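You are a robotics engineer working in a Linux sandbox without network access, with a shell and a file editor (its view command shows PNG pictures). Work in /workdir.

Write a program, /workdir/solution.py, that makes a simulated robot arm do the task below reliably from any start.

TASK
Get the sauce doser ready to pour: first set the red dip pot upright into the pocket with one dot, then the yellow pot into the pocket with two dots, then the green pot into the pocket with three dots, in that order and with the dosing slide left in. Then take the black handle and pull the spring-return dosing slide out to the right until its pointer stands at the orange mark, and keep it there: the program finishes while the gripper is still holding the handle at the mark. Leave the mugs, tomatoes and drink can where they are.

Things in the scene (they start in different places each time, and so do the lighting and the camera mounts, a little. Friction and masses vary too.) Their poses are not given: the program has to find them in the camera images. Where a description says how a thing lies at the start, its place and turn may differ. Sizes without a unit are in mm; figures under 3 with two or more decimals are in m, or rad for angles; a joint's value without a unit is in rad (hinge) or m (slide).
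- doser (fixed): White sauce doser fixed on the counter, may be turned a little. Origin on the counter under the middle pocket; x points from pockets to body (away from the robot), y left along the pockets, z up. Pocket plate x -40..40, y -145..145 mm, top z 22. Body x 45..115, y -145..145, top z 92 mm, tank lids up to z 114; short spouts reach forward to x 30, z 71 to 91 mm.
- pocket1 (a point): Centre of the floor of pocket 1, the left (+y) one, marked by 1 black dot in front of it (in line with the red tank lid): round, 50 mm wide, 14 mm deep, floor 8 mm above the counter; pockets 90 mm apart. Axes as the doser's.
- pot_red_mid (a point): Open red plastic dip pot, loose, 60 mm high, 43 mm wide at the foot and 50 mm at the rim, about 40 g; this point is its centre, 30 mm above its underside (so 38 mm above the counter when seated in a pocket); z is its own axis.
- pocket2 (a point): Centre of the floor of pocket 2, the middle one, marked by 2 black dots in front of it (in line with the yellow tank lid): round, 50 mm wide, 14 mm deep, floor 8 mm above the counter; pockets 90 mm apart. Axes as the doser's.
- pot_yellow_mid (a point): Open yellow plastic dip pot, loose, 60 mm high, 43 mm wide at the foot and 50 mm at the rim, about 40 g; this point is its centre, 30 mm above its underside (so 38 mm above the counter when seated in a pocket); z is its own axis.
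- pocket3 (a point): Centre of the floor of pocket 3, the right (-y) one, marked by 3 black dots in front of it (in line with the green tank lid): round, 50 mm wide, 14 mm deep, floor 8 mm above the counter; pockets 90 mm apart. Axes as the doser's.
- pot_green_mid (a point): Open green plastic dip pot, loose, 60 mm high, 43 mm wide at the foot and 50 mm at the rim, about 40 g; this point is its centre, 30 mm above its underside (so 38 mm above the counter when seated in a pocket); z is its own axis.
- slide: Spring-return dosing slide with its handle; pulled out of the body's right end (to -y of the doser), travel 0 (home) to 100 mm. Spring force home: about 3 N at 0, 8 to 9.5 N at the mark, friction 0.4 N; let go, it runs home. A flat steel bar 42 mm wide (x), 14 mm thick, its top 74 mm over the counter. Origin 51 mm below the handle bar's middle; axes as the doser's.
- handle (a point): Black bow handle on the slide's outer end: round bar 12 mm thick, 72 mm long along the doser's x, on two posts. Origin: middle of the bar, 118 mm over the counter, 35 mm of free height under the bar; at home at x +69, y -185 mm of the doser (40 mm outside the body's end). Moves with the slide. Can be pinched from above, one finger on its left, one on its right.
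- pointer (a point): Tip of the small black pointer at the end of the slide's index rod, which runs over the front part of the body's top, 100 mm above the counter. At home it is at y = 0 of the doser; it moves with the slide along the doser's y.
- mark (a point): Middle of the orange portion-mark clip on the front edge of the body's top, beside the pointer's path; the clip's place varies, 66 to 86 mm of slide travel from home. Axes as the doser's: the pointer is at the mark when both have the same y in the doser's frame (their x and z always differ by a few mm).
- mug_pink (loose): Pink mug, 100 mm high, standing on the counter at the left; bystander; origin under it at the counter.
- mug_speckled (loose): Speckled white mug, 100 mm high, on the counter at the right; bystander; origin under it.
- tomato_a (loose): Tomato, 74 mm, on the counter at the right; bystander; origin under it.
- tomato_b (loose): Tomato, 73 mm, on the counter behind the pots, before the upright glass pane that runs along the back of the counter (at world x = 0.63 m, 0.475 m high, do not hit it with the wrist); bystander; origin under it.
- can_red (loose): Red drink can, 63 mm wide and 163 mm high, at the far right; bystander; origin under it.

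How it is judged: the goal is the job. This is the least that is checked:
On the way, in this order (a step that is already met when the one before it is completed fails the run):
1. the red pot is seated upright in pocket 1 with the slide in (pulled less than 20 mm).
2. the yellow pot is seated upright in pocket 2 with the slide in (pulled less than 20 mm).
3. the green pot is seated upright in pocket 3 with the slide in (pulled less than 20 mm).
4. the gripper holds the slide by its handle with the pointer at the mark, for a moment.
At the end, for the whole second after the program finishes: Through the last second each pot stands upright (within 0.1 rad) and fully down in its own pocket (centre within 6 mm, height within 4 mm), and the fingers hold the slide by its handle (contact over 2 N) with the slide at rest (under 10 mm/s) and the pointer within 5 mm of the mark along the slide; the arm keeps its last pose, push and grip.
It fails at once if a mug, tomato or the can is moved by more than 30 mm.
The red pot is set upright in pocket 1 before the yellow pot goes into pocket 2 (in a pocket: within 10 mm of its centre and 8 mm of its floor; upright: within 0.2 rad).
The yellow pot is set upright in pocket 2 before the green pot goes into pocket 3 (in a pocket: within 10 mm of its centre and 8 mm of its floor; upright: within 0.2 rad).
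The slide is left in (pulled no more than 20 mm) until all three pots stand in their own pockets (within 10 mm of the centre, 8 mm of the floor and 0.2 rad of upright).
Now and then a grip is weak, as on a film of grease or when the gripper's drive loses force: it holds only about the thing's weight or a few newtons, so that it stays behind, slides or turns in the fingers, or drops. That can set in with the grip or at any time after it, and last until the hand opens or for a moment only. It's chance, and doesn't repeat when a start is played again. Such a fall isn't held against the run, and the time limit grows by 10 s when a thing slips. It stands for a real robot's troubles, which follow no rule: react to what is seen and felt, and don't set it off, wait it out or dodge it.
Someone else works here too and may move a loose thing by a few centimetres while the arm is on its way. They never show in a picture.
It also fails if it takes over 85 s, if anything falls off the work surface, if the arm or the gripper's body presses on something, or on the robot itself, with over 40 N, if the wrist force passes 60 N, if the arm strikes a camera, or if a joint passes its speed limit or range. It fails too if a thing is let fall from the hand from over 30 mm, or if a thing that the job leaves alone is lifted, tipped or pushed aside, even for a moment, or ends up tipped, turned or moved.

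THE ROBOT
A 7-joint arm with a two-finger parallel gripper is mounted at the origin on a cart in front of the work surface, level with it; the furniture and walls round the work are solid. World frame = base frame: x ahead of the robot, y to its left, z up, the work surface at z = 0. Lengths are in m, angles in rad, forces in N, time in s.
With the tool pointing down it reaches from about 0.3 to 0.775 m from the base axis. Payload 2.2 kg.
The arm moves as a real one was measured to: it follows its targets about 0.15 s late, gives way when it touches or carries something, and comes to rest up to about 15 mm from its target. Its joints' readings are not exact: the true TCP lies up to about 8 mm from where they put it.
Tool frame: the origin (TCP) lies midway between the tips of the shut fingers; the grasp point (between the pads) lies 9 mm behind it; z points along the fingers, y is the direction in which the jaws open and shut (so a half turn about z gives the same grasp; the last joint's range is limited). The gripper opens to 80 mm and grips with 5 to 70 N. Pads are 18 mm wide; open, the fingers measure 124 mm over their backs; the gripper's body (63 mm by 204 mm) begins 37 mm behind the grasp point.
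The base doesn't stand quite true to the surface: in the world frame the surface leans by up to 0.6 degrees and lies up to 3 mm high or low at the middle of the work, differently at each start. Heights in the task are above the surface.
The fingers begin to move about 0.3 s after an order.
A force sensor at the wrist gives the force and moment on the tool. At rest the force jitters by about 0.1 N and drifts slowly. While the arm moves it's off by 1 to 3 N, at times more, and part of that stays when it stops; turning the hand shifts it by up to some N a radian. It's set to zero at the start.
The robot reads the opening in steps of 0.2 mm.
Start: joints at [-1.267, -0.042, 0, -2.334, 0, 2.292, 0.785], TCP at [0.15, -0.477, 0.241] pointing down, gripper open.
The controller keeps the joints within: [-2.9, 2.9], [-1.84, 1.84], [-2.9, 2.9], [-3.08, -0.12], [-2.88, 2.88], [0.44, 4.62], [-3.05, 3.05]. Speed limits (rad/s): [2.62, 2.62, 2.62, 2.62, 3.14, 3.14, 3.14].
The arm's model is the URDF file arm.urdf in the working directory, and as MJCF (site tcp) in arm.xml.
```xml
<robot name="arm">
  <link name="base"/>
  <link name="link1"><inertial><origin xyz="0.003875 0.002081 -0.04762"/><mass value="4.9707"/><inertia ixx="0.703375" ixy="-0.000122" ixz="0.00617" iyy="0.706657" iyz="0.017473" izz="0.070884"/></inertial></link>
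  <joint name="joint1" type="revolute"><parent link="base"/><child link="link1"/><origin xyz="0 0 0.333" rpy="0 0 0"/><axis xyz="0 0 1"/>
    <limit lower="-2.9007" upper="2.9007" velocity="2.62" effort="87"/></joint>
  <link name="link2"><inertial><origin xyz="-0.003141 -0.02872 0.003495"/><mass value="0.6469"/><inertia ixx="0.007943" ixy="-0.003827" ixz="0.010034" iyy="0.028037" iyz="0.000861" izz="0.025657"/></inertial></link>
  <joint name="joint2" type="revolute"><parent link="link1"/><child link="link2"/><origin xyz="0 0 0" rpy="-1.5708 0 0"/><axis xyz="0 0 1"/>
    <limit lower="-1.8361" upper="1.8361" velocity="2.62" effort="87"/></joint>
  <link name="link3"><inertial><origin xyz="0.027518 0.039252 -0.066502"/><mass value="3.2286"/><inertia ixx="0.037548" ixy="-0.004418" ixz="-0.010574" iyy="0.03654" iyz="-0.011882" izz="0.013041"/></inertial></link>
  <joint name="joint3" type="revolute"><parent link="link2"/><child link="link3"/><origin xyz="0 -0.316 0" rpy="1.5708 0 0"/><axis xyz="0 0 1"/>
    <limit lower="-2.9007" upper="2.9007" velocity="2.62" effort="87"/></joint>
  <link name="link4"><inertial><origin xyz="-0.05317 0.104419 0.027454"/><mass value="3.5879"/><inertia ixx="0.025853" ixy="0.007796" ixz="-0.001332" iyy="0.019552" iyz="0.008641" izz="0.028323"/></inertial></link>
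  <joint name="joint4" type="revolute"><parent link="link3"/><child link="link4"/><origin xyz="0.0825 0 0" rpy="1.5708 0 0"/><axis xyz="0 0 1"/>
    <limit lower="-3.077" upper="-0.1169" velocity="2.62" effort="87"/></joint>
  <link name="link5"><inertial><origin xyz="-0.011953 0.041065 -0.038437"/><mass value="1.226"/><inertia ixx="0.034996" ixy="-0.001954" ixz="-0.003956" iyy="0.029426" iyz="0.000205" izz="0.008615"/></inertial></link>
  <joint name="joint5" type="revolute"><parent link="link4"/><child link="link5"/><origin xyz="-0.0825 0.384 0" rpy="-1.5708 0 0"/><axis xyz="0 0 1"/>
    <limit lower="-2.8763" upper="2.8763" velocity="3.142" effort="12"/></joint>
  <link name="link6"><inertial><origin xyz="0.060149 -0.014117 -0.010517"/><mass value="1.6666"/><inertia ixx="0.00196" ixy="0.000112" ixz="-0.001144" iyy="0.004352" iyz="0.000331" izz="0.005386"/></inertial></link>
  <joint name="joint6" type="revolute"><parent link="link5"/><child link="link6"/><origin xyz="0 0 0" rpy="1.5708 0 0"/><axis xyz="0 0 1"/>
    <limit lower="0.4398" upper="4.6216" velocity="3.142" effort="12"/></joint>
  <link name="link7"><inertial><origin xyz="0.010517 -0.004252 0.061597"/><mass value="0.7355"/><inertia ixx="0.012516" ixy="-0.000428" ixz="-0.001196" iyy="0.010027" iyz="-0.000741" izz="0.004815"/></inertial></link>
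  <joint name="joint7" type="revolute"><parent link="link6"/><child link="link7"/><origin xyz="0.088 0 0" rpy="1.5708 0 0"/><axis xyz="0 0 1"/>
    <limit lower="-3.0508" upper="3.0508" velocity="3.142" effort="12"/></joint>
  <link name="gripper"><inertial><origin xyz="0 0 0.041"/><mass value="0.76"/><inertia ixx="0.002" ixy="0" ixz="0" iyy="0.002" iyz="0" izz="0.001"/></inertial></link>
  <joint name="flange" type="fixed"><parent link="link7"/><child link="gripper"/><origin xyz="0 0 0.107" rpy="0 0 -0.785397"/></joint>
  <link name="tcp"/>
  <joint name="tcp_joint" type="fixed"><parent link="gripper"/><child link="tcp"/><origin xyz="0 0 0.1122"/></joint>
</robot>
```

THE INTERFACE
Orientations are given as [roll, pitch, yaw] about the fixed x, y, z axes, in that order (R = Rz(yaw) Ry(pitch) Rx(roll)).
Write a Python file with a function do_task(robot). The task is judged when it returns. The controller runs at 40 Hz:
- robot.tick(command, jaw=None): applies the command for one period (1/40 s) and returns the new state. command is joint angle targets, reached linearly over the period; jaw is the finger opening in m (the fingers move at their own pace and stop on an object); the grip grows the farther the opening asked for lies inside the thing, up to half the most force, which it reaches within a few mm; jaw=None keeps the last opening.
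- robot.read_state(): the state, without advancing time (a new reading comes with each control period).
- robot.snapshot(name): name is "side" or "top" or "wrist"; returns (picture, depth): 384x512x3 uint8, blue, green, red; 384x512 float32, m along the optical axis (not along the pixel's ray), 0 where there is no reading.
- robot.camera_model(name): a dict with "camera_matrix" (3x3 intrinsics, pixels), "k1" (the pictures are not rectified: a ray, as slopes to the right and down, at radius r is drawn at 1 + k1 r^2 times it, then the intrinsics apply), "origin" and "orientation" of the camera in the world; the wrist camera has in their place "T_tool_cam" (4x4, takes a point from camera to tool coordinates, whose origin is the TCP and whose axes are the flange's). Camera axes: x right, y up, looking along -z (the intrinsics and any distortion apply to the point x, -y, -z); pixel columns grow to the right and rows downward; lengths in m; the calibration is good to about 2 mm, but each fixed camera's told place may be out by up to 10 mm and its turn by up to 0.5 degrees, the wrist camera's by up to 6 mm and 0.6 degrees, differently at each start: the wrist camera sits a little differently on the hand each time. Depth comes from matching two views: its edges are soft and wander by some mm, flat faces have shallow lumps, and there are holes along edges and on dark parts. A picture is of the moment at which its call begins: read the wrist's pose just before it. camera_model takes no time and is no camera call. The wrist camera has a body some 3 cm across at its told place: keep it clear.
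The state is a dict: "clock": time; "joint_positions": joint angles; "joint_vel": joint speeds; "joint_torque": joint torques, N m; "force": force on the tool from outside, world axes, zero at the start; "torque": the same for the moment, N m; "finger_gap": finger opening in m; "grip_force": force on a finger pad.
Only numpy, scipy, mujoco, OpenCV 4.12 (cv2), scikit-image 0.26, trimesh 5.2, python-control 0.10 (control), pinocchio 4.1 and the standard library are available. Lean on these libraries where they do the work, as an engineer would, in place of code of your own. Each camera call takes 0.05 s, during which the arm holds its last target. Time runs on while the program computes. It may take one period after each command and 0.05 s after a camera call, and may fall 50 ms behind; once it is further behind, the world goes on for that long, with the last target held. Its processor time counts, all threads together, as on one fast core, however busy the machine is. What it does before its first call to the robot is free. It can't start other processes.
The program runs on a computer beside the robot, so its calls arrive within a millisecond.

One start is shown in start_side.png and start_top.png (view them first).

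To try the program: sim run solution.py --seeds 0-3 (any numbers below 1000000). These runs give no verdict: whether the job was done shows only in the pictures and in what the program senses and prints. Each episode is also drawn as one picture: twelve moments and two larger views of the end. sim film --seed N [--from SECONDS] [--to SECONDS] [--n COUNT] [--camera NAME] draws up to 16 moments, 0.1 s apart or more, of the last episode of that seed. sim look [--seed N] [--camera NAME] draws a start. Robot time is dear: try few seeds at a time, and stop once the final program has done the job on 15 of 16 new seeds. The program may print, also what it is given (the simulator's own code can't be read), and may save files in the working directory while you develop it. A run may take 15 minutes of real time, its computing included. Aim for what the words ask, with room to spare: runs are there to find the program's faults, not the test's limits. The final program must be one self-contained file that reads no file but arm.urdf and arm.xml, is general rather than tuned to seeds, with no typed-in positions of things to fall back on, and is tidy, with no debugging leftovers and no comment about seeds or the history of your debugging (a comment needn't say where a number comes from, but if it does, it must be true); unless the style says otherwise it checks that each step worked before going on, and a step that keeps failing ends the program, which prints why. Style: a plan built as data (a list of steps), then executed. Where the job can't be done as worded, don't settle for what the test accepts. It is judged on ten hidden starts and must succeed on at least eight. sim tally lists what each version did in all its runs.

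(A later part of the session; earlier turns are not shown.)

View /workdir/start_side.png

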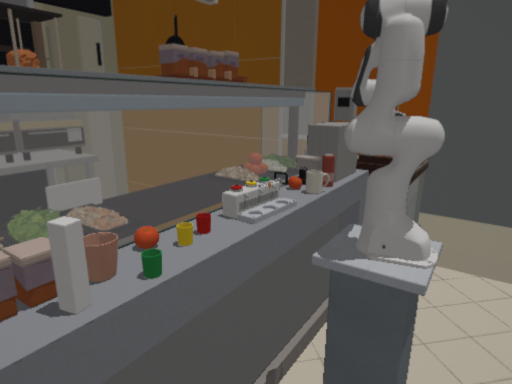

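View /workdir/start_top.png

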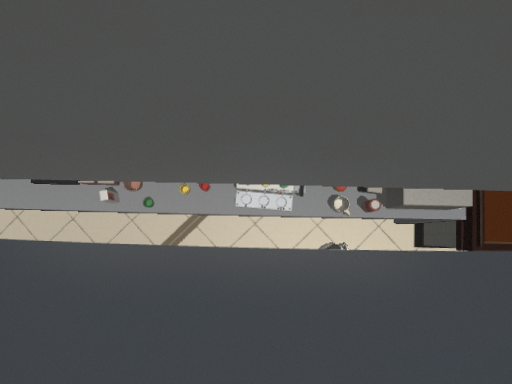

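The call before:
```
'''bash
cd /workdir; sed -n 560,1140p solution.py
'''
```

```text
            misses = np.abs(seen[:, None] - seen[i] - (model - model[j]) * np.exp(1j * turn))
            score = np.clip(1 - (misses.min(0) / 0.005) ** 2, 0, 1).sum() - 20 * abs(seen[i] - model[j])
            if score > best_score:
                best_score, pairs = score, np.argwhere(misses < 0.0045)
    if len(pairs) < 3:
        raise StepFailed("the dots on the doser's plate cannot be made out")
    spots = seen[pairs[:, 0]]
    targets = view.project(apply(doser, np.c_[spots.real, spots.imag, np.full(len(spots), PLATE_TOP)]))

    def doser_of(x):
        return frame(x[:3], Rotation.from_euler("xyz", x[3:]).as_matrix())

    def residuals(x):
        misses = view.project(apply(doser_of(x), PLATE_SPOTS[pairs[:, 1]])) - targets
        return np.r_[misses.ravel() / 0.4, (x - prior) / [0.02, 0.02, 0.01, 0.015, 0.015, 0.03]]

    prior = np.r_[doser[:3, 3], 0, 0, yaw_of(doser)]
    return doser_of(least_squares(residuals, prior, loss="soft_l1", x_scale="jac", max_nfev=25, ftol=1e-4).x)


def find_mark(view, doser):
    """Slide travel from home to the orange clip."""
    T = np.linalg.inv(doser) @ view.T
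    rays = view.camera.rays[view.colour("orange") > 0] @ T[:3, :3].T
    hits = T[:3, 3] + rays * ((MARK_Z - T[2, 3]) / rays[:, 2:])
    clip = hits[(np.abs(hits[:, 0] - 0.045) < 0.02) & (np.abs(hits[:, 1] + np.mean(MARK_TRAVEL)) < 0.022)]
    if len(clip) < 60:
        raise StepFailed("the orange mark cannot be made out")
    return -np.mean(np.percentile(clip[:, 1], [10, 90]))


# ---------------------------------------------------------------------------- obstacles

def hand_points(gap, camera):
    """Points on the fingers, the gripper's body, the camera and the wrist, in the tool frame."""
    finger = np.vstack([lattice((-0.01, 0.01), (gap / 2, gap / 2 + back), (z, z), step=0.007)
                        for z, back in ((0, 0.014), (-0.012, 0.017), (-0.024, 0.022), (-0.036, 0.024))])
    body = np.vstack([lattice((-0.032, 0.032), (-0.102, 0.102), (-0.046, -0.046), step=0.011),
                      *[lattice((x, x), (-0.102, 0.102), (-0.11, -0.062), step=0.017) for x in (-0.032, 0.032)]])
    eye = camera.mount[:3, 3] + lattice(*[(-0.016, 0.016)] * 3, step=0.016)
    wrist = np.vstack([np.c_[0.048 * RING[::2].real, 0.048 * RING[::2].imag, np.full(20, z)]
                       for z in (-0.12, -0.16, -0.22, -0.28, -0.36)])
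    return np.vstack([finger, finger * [1, -1, 1], body, eye, wrist])


class HeightMap:
    """The counter seen from above, with its obstacles grown by each of several margins."""

    CELL, CORNER, SHAPE = 0.004, np.array([0.2, -0.8]), (125, 400)

    def __init__(self, points):
        top = np.full(self.SHAPE, -1.0, np.float32)
        np.maximum.at(top, self.cells(points), points[:, 2].astype(np.float32))
        xs, ys = (corner + self.CELL * (np.arange(n) + 0.5) for corner, n in zip(self.CORNER, self.SHAPE))
        top[np.ix_(xs > COUNTER_FRONT_X, np.abs(ys) > SEEN_Y)] = 0.25
        top[xs > PANE_X] = 1.0
        self.grown = np.array([
            cv2.dilate(top, cv2.getStructuringElement(cv2.MORPH_ELLIPSE, (2 * n + 1, 2 * n + 1))) + n * self.CELL
            for n in range(round(MARGIN / self.CELL) + 1)])

    def cells(self, points):
        return tuple(np.clip((points[:, :2] - self.CORNER) / self.CELL, 0, np.array(self.SHAPE) - 1).astype(int).T)

    def room(self, points):
        """Clearance, up to MARGIN, of points that come straight down to their places; negative in collision."""
        clear = (points[:, 2] > self.grown[(slice(None), *self.cells(points))]).all(1)
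        return self.CELL * (clear.sum() - 1)

    def rise_needed(self, points):
        """How far the points must rise to have the full margin; the pane, which cannot be passed, is left out."""
        tops = self.grown[-1][self.cells(points)]
        return np.max(np.where(tops < 1, tops, -1) - points[:, 2])


class Scene:
    """What is known of the counter: the doser, the pots, and a point cloud of everything else."""

    def __init__(self):
        self.doser, self.pots, self.cloud = None, {}, np.zeros((0, 3))

    def absorb(self, view):
        """Forget the points that this view sees through, and add what it shows."""
        pixels, depth = view.camera.project(view.T, self.cloud)
        u, v = np.clip(pixels.round().astype(int), 0, [511, 383]).T
        in_picture = np.abs(pixels - np.c_[u, v]).max(1, initial=0) < 1
        gone = in_picture & (cv2.erode(view.depth, np.ones((5, 5)))[v, u] > depth + 0.02)
        depth = cv2.medianBlur(view.depth, 3)
        hidden = view.hand | view.colour("red") | view.colour("yellow") | view.colour("green")
        usable = ((cv2.morphologyEx(depth, cv2.MORPH_GRADIENT, np.ones((3, 3))) < 0.016)
                  & ((cv2.dilate(hidden, np.ones((13, 13))) == 0)))
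        usable[1::2] = usable[:, 1::2] = False
        points = view.points(usable)
        on_hand = np.all(np.abs(apply(np.linalg.inv(view.tcp), points) + [0, 0, 0.05]) < [0.045, 0.11, 0.058], axis=1)
        on_counter = (points[:, 2] > 0.018) & (points[:, 0] > COUNTER_FRONT_X) & (points[:, 0] < PANE_X - 0.015)
        self.cloud = np.vstack([self.cloud[~gone], points[on_counter & ~on_hand]])

    def height_map(self, without=None, with_handle=True):
        """Obstacles, leaving out one pot, or the slide."""
        local = apply(np.linalg.inv(self.doser), self.cloud)
        modelled = (local[:, 0] > -0.052) & (local[:, 0] < 0.13) & (local[:, 1] > -0.215) & (local[:, 1] < 0.157)
        for pot in self.pots.values():
            height = (self.cloud - pot.centre) @ pot.axis
            radius = np.linalg.norm(self.cloud - pot.centre - np.outer(height, pot.axis), axis=1)
            modelled |= (np.abs(height) < POT_HEIGHT / 2 + 0.008) & (radius < POT_RIM_R + 0.008)
        parts = [self.cloud[~modelled]]
        for xs, ys, top in DOSER_BLOCKS:
            if with_handle or ys[0] >= -0.145:
                parts.append(apply(self.doser, lattice(xs, ys, (top, top), step=0.003)))
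        parts += [pot_rings(pot, np.linspace(0, 1, 9)) for colour, pot in self.pots.items() if colour != without]
        return HeightMap(np.vstack(parts))

    def is_seated(self, colour, pocket):
        pot = carried(np.linalg.inv(self.doser), self.pots[colour])
        return (np.hypot(pot.centre[0], pot.centre[1] - POCKET_Y[pocket]) < 0.0055 and pot.axis[2] > np.cos(0.15)
                and abs(foot(pot)[2] - POCKET_FLOOR) < 0.005)


# ---------------------------------------------------------------------------- the job

class Job:
    def __init__(self, robot):
        self.kin = Kinematics()
        self.camera = Camera(robot.camera_model("wrist"))
        self.robot, self.arm, self.scene = robot, Arm(robot, self.kin), Scene()
        self.held = None            # the pot in the hand, in the tool frame
        self.mark_travel = None

    def say(self, text):
        print(f"[{self.arm.state['clock']:5.1f} s] {text}")

    def look(self):
        self.arm.state = self.robot.read_state()
        return View(self.camera, self.arm.tcp(), self.arm.gap, *self.robot.snapshot("wrist"))

    def look_at_doser(self):
        view = self.look()
        self.scene.doser = refine_doser(view, self.scene.doser)
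        return view

    def over_doser(self, point, tilt=TILT):
        """A pose to look from, square to the doser as far as the last joint allows."""
        position = apply(self.scene.doser, point)
        return np.r_[position, min(yaw_of(self.scene.doser), easy_yaw(position)), tilt]

    # ---- getting about

    def outline(self, gap):
        """The hand and what it holds, as points of the tool frame."""
        points = hand_points(gap, self.camera)
        return np.vstack([points, pot_rings(self.held, (0, 0.5, 1))[::2]]) if self.held else points

    def find_route(self, goal, heights):
        """Poses that lead up as far as needed, across, and down to the goal; None if the arm can follow none.

        The way across is straight, or round a corner, or away from the pane with the hand upright while it turns.
        """
        start = self.arm.pose
        outline = self.outline(self.arm.gap if self.held else max(self.arm.gap, self.arm.jaw))
        corner = np.r_[min(start[0], goal[0]), max(start, goal, key=lambda p: p[0])[1:3], (start[3:] + goal[3:]) / 2]
        upright = [np.r_[min(pose[0], PANE_X - 0.15), pose[1:4], 0] for pose in (start, goal)]
        routes = []
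        for vias, detour, least in (([], 0, 0), ([corner], 0.02, 0), (upright, 0.2, 0), (upright, 0.2, 0.22)):
            flat = [at_height(pose, 0) for pose in (start, *vias, goal)]
            swept = np.vstack([apply(hand_frame(pose), outline) for pose in in_steps(flat)])
            z = max(heights.rise_needed(swept), 0.02 - swept[:, 2].min(), min(start[2], goal[2]), least)
            if swept[:, 0].max() < PANE_X - 0.002:
                poses = [at_height(start, max(z, start[2])), *[at_height(pose, z) for pose in vias],
                         at_height(goal, max(z, goal[2])), goal]
                routes.append((z + detour, poses))
        for _, poses in sorted(routes, key=lambda route: route[0]):
            if self.kin.can_follow(in_steps([start, *poses]), self.arm.q, heights):
                return [b for a, b in zip([start, *poses], poses) if np.abs(b - a).max() > 1e-4] or [goal]
        return None

    def travel(self, goal, without=None, **options):
        route = self.find_route(goal, self.scene.height_map(without))
        if route is None:
            raise StepFailed("there is no way for the arm to get there")
        return self.arm.go(*route, **options)

    def best_pose(self, candidates, heights, floor):
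        """Of (cost, pose, opening) entries, the (pose, opening) that is best by cost and room, and can be reached."""
        outlines = {gap: hand_points(gap, self.camera) for gap in {entry[2] for entry in candidates}}
        ranked = []
        for cost, pose, gap in candidates:
            points = apply(hand_frame(pose), outlines[gap])
            room = heights.room(points)
            if room >= 0 and points[:, 2].min() > floor + 0.004:
                ranked.append((cost - 400 * room, pose, gap))
        for _, pose, gap in sorted(ranked, key=lambda entry: entry[0])[:60]:
            if self.find_route(pose, heights):
                return pose, gap
        raise StepFailed("there is no room for the hand")

    @staticmethod
    def sweep_pose(y):
        x = PANE_X - 0.21
        return np.array([x, y, 0.3, min(0, easy_yaw([x, y])), TILT])

    # ---- steps that look

    def calibrate(self):
        views = [self.look()]
        self.arm.go(self.sweep_pose(SWEEP[0]))
        shift = self.camera.calibrate(views + [self.look()])
        self.say(f"camera mount corrected by {shift[:3].round(1)} mm")

    def survey(self):
        for y in SWEEP:
            if np.abs(self.arm.pose - self.sweep_pose(y)).max() > 1e-3:
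                self.arm.go(self.sweep_pose(y), speed=0.7, rest=0.1)
            view = self.look()
            self.scene.absorb(view)
            self.spot_pots(view)
            if self.scene.doser is None and (rough := find_doser(view)) is not None:
                with suppress(StepFailed):
                    self.scene.doser = refine_doser(view, refine_doser(view, rough))
        if self.scene.doser is None:
            raise StepFailed("the doser is not to be seen")

    def spot_pots(self, view, colours=tuple(POCKETS)):
        """Note the pots that are wholly inside a view; returns their colours."""
        found = []
        for colour in colours:
            pot = find_pot(view, colour)
            if pot and np.all(np.abs(view.project(pot_rings(pot)) - [256, 184]) < [254, 182]):
                self.scene.pots[colour] = pot
                found.append(colour)
        return found

    def read_mark(self):
        """With the camera in line with the clip, an error in its height does not shift it sideways."""
        eye = self.over_doser([-0.08, -np.mean(MARK_TRAVEL), 0.265])
        self.travel(pose_putting(self.camera.mount[:3, 3], eye[:3], eye[3], TILT))
        view = self.look_at_doser()
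        self.mark_travel = find_mark(view, self.scene.doser)
        self.say(f"the mark is at {1000 * self.mark_travel:.1f} mm of travel")

    def search(self, colour):
        """Look along the counter for a pot that is not where it was thought to be."""
        self.scene.pots.pop(colour, None)
        here = self.arm.pose[1]
        for y in [here] + sorted(SWEEP, key=lambda y: abs(y - here)):
            self.travel(self.sweep_pose(y))
            view = self.look()
            self.scene.absorb(view)
            if colour in self.spot_pots(view):
                return
        raise StepFailed(f"the {colour} pot is not to be seen")

    # ---- pots

    def plan_grasp(self, colour):
        """(pose, opening) to take a pot.

        A pot hemmed in by the pane and something tall is taken steeply from the front, to be moved clear first.
        A fallen one is taken aslant, so that the hand can turn it up.
        """
        pot = self.scene.pots[colour]
        yaws = np.arange(-18, 15) * 0.1
        if pot.axis[2] > 0.7:
            along = POT_GRIP_UP
            turns = [(3 * tilt + 1.5 * (tilt > POCKET_TILTS[1]), yaw, tilt)
                     for yaw in yaws for tilt in (TILT, 0.33, 0.48, 0.65, 0.8, MAX_TILT)]
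        elif pot.axis[2] < -0.7:
            along, turns = -0.012, [(0, yaw, tilt) for yaw in yaws for tilt in (0.7, -0.7)]
        else:
            along, rim_way = 0.011, np.arctan2(pot.axis[1], pot.axis[0])
            turns = [(3 * abs(lean - 0.65) + 6 * (lean < 0.25), wrap(yaw - MIDDLE_YAW) + MIDDLE_YAW, side * lean)
                     for side, yaw in ((1, rim_way + np.pi), (-1, rim_way)) for lean in (0.65, 0.5, 0.3, 0, -0.25)]
        point = pot.centre + along * pot.axis
        return self.best_pose(
            [(cost + abs(yaw) + 0.5 * abs(yaw - self.arm.pose[3]) + 60 * (OPEN - gap),
              pinch_pose(point, yaw, tilt), gap)
             for cost, yaw, tilt in turns for gap in (OPEN, 0.068, 0.058)],
            self.scene.height_map(without=colour), pot_rings(pot)[:, 2].min())

    def approach(self, colour):
        """Hover over the pot and look at it and its neighbours afresh; returns the grasp pose."""
        if colour not in self.scene.pots:
            self.search(colour)
        for _ in range(3):
            try:
                grasp, self.arm.jaw = self.plan_grasp(colour)
                hover = shifted(grasp, 0.085 * UP)
            except StepFailed:      # a closer look may show room that the distant one did not
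                hover = shifted(self.sweep_pose(self.scene.pots[colour].centre[1]), [0.04, 0, -0.08])
            self.travel(hover)
            view = self.look()
            self.scene.absorb(view)
            self.spot_pots(view, [other for other in self.scene.pots if other != colour])
            pot = find_pot(view, colour)
            if pot:
                self.scene.pots[colour] = pot
                grasp, self.arm.jaw = self.plan_grasp(colour)
                return grasp
            self.search(colour)
        raise StepFailed(f"lost sight of the {colour} pot")

    def pick(self, colour):
        arm = self.arm
        grasp = self.approach(colour)
        for _ in range(3):
            expected = self.scene.pots[colour]
            self.travel(shifted(grasp, 0.042 * UP), without=colour)
            view = self.look()
            pot = find_pot(view, colour)
            if pot is None:
                raise StepFailed(f"lost sight of the {colour} pot")
            self.scene.pots[colour] = pot
            if np.linalg.norm(pot.centre - expected.centre) < 0.006:
                grasp = shifted(grasp, pot.centre - expected.centre)
                break
            self.scene.absorb(view)
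            arm.go(shifted(arm.pose, 0.015 * UP), rest=0)
            grasp, arm.jaw = self.plan_grasp(colour)
        else:
            raise StepFailed(f"the {colour} pot does not keep still")
        if arm.move(grasp, speed=0.13, touch=5.0, rest=0.05) == "touched":
            arm.move(shifted(arm.pose, 0.04 * UP))
            raise StepFailed(f"the fingers met something on the way down to the {colour} pot")
        arm.set_jaw(POT_SQUEEZE)
        if arm.grips_firmly:
            self.held = carried(np.linalg.inv(arm.tcp()), pot)
            self.held.centre[1] = 0
            arm.go(shifted(grasp, 0.018 * UP), alarm=self.grip_alarm(), rest=0.1)
            self.check_held(self.look(), colour)
            if arm.grips_firmly and self.held_depth() < POT_HEIGHT - 0.004:
                return
            lifted = apply(arm.tcp(), self.held.centre)[2] - pot.centre[2]
            arm.move(shifted(arm.pose, -max(lifted, 0) * UP), speed=0.08, touch=4.0)
        self.let_go()
        raise StepFailed(f"the grip on the {colour} pot is poor")

    def grip_alarm(self):
        """A test that comes true once the grip has changed from what it is now."""
        gap, force = self.arm.gap, self.arm.state["grip_force"]
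        return lambda: abs(self.arm.gap - gap) > 0.0015 or self.arm.state["grip_force"] < 0.4 * force

    def held_depth(self):
        """How far up the pot's axis, from its foot, the pads are."""
        return (np.array([0, 0, -PAD_BACK]) - foot(self.held)) @ self.held.axis

    def check_held(self, view, colour):
        """Measure the pot in the hand, or find that it has gone."""
        if self.arm.gap < POT_SQUEEZE + 0.002:
            self.held, self.arm.jaw = None, OPEN
            self.scene.pots.pop(colour, None)
            self.arm.go(shifted(self.arm.pose, [-0.008, 0, 0.06]))
            self.spot_pots(self.look())
            raise StepFailed(f"the {colour} pot has slipped from the fingers")
        self.held = find_held_pot(view, colour, self.held)

    def let_go(self):
        self.arm.set_jaw(0.064)
        self.held = None
        self.arm.go(shifted(self.arm.pose, [-0.008, 0, 0.075]), rest=0.15)

    def over_pocket(self, pocket, back, height, askew=0.1):
        """The pose that holds the pot upright, its foot at a height and a little in front of the pocket.

        Where the last joint is short of range, the hand may be turned askew to the doser.
        """
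        target = apply(self.scene.doser, [-back, POCKET_Y[pocket], height])
        tilt = np.clip(upright_tilt(self.held), *POCKET_TILTS)
        square = yaw_of(self.scene.doser)
        return pose_putting(foot(self.held), target, np.clip(easy_yaw(target), square - askew, square), tilt)

    def fits_pocket(self):
        """Whether the pot, as it is held, can be stood in a pocket without the hand meeting the doser."""
        return (POCKET_TILTS[0] - 0.13 < upright_tilt(self.held) < POCKET_TILTS[1] + 0.05
                and self.held_depth() > 0.025)

    def carry(self, colour, pocket):
        """Bring the pot to just above the plate. False if the way it is held does not allow that."""
        arm = self.arm
        for _ in range(4):
            goal = self.over_pocket(pocket, 0.014, PLATE_TOP + 0.032, askew=0.2)
            far = np.linalg.norm((goal - arm.pose)[:2]) > 0.15
            route = self.fits_pocket() and self.find_route(goal, self.scene.height_map(without=colour))
            if not route or (far and not arm.grips_firmly):
                return False
            if arm.go(*route, speed=0.33, alarm=self.grip_alarm()) == "done":
                return True
            self.say(f"the grip on the {colour} pot has changed")
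            self.check_held(self.look(), colour)
        return False

    def insert(self, colour, pocket):
        """Line the pot up, seeing it and the plate in one picture, and lower it until it stands."""
        arm = self.arm
        for _ in range(7):
            view = self.look()
            self.check_held(view, colour)
            try:
                self.scene.doser = refine_doser(view, self.scene.doser)
            except StepFailed as failure:
                self.say(f"{failure}; looking from higher up")
                arm.go(shifted(arm.pose, [-0.003, -0.1 * POCKET_Y[pocket], 0.025]))
                continue
            if not self.fits_pocket():
                return False
            above = self.over_pocket(pocket, 0, PLATE_TOP + 0.007)
            local = carried(np.linalg.inv(self.scene.doser) @ view.tcp, self.held)
            miss = foot(local) - [0, POCKET_Y[pocket], PLATE_TOP + 0.007]
            if np.hypot(*miss[:2]) > 0.002 or abs(miss[2]) > 0.005 or abs(above[4] - arm.pose[4]) > 0.04:
                arm.move(above, speed=0.1, touch=6.0)
                continue
            outcome = arm.move(self.over_pocket(pocket, 0, POCKET_FLOOR - 0.0015), speed=0.05, touch=5.0)
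            height = apply(np.linalg.inv(self.scene.doser) @ arm.tcp(), foot(self.held))[2]
            if outcome == "done" or height < (POCKET_FLOOR + PLATE_TOP) / 2:
                return True
            self.say(f"the {colour} pot caught {1000 * (height - POCKET_FLOOR):.0f} mm above the pocket's floor")
            arm.move(above, speed=0.1)
        return False

    def set_down(self, colour):
        """Put the held pot on a free spot nearby, to be taken afresh.

        It is stood up, or so nearly that it rocks onto its foot. If the hand cannot tilt that far,
        it is laid down with its rim away from the pane, from where the next grasp can turn it up.
        """
        arm, heights = self.arm, self.scene.height_map(without=colour)
        needed = upright_tilt(self.held)
        standing = abs(needed) < MAX_TILT + 0.4
        tilt = np.clip(needed if standing else needed - np.sign(needed) * np.pi / 2, -MAX_TILT, MAX_TILT)
        here, floor = apply(arm.tcp(), self.held.centre), self.scene.doser[2, 3]
        z = floor + ((self.held.centre - pot_rings(self.held)) @ hand_rotation(0, tilt)[2]).max()
        patch = lattice((-0.03, 0.03), (-0.03, 0.03), (0.015 - z, 0.015 - z), step=0.01)
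        spots = [spot for spot in lattice((COUNTER_FRONT_X + 0.08, PANE_X - 0.13), (-0.5, 0.5), (z, z), step=0.026)
                 if heights.room(spot + patch) > 0.006]
        candidates = []
        for spot in sorted(spots, key=lambda spot: np.linalg.norm(spot - here))[:24]:
            for yaw in np.r_[arm.pose[3], np.arange(-9, 3) * np.pi / 6]:
                rim_to_pane = (hand_rotation(yaw, tilt) @ self.held.axis)[0]
                cost = 10 * np.linalg.norm(spot - here) + 0.5 * abs(yaw - arm.pose[3])
                if standing or (-0.9 < rim_to_pane < 0.1 and np.linalg.norm(spot - here) > 0.06):
                    candidates.append((cost, pose_putting(self.held.centre, spot, yaw, tilt), 0.064))
        goal, _ = self.best_pose(candidates, heights, floor)
        self.travel(shifted(goal, 0.022 * UP), without=colour, speed=0.33)
        self.check_held(self.look(), colour)
        arm.move(shifted(goal, -0.008 * UP), speed=0.05, touch=4.0)
        pot = carried(arm.tcp(), self.held)
        self.scene.pots[colour] = Pot(pot.centre, UP) if standing else pot
        self.let_go()

    def seat(self, colour, pocket):
        if self.held is None:
            fell_in = colour in self.scene.pots and self.scene.is_seated(colour, pocket)
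            if fell_in and self.seen_seated(self.look(), colour, pocket):
                return
            self.pick(colour)
        if not (self.carry(colour, pocket) and self.insert(colour, pocket)):
            self.set_down(colour)
            raise StepFailed(f"the {colour} pot has been set down to be taken afresh")
        self.scene.pots[colour] = carried(self.arm.tcp(), self.held)
        self.let_go()
        if not self.seen_seated(self.look(), colour, pocket):
            raise StepFailed(f"the {colour} pot is not seated in pocket {pocket}")

    def seen_seated(self, view, colour, pocket):
        """Whether a pot is seated, by this view or else by a second look from in front of its pocket."""
        for last_look in (False, True):
            with suppress(StepFailed):
                self.scene.doser = refine_doser(view, self.scene.doser)
                if self.spot_pots(view, [colour]) and self.scene.is_seated(colour, pocket):
                    return True
            if last_look:
                return False
            self.travel(self.over_doser([-0.015, 0.8 * POCKET_Y[pocket], 0.15]))
            view = self.look()

    def check_pots(self, pockets):
        self.travel(self.over_doser([-0.01, 0, 0.2]))
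        view = self.look()
        for colour, pocket in pockets.items():
            if not self.seen_seated(view, colour, pocket):
                self.seat(colour, pocket)
                raise StepFailed(f"the {colour} pot had left its pocket")

    # ---- slide

    def plan_handle_grasp(self):
        """Where along the bar, and at what tilt, the hand has the most room at the end of the pull."""
        doser = self.scene.doser
        stroke = -self.mark_travel * doser[:3, 1]
        pulled, _ = self.best_pose(
            [(50 * abs(along) + 5 * abs(tilt - 0.1),
              pinch_pose(apply(doser, HANDLE + [along, 0, 0.001]) + stroke, yaw_of(doser), tilt), HANDLE_BAR)
             for along in (0, -0.008, 0.008, -0.016, 0.016) for tilt in (0.1, 0.0, 0.2)],
            self.scene.height_map(with_handle=False), doser[2, 3])
        return shifted(pulled, -stroke)

    def take_handle(self):
        """Pinch the bar and press it lightly against its stop; returns the TCP's place at zero travel."""
        arm = self.arm
        arm.jaw = 0.044
        self.travel(self.over_doser(HANDLE + [-0.05, 0.015, 0.05], 0.1))
        self.scene.absorb(self.look_at_doser())
        grasp, left = self.plan_handle_grasp(), self.scene.doser[:3, 1]
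        grasp = shifted(grasp, 0.002 * left)
        arm.go(shifted(grasp, 0.03 * UP), rest=0)
        if arm.move(grasp, speed=0.12, touch=6.0) == "touched":
            self.let_go()
            raise StepFailed("the fingers met something on the way down to the handle")
        free = arm.force
        arm.set_jaw(0.0)
        if not self.holds_handle():
            self.let_go()
            raise StepFailed("no firm grip on the handle")
        for _ in range(10):
            if (arm.force - free) @ left < -1.0:
                return arm.tcp()[:3, 3], free
            arm.move(shifted(arm.pose, 0.001 * left), rest=0.1)
        self.let_go()
        raise StepFailed("the slide's stop cannot be felt")

    def holds_handle(self):
        return abs(self.arm.gap - HANDLE_BAR) < 0.003 and self.arm.grips_firmly

    def pull_slide(self):
        arm = self.arm
        home, free = self.take_handle()
        right, goal = -self.scene.doser[:3, 1], self.mark_travel + GRIP_GIVE

        def travel(position):
            return (position[:3] - home) @ right

        def spring(pose):
            return right * (SPRING_PRELOAD * np.clip(travel(pose) / 0.002, 0, 1) + SPRING_RATE * max(travel(pose), 0))

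        def slide_to(place, **options):
            return arm.move(shifted(arm.pose, (place - travel(arm.pose)) * right), speed=0.09, touch=25.0, **options)

        arm.yield_to_contact()
        arm.load = spring
        for _ in range(5):
            if slide_to(goal, alarm=lambda: not self.holds_handle(), rest=0.4) != "done":
                break
            arm.coast(0.6)
            miss, pull = travel(arm.tcp()[:3, 3]) - goal, (free - arm.force) @ right
            if not self.holds_handle() or pull < SPRING_PRELOAD:
                break
            if abs(miss) < 0.001:
                self.say(f"holding the slide {1000 * miss:+.1f} mm from the mark against {pull:.1f} N")
                return
            arm.yield_to_contact()
        slide_to(0.0)
        arm.load = None
        self.let_go()
        raise StepFailed("the slide could not be held at the mark")


# (what the step does, the method that does and checks it, its arguments, tries allowed)
PLAN = [
    ("calibrate the wrist camera", Job.calibrate, (), 2),
    ("survey the counter", Job.survey, (), 2),
    *[(f"seat the {colour} pot in pocket {pocket}", Job.seat, (colour, pocket), 6)
      for colour, pocket in POCKETS.items()],
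    ("check the three pots", Job.check_pots, (POCKETS,), 3),
    ("read the mark", Job.read_mark, (), 2),
    ("pull the slide to the mark and hold it", Job.pull_slide, (), 4),
]


def do_task(robot):
    job = Job(robot)
    for title, step, arguments, tries in PLAN:
        for _ in range(tries):
            try:
                step(job, *arguments)
            except StepFailed as failure:
                job.say(f"{title}: {failure}")
            else:
                job.say(f"{title}: done")
                break
        else:
            job.say(f"giving up: could not {title} in {tries} tries")
            return
```

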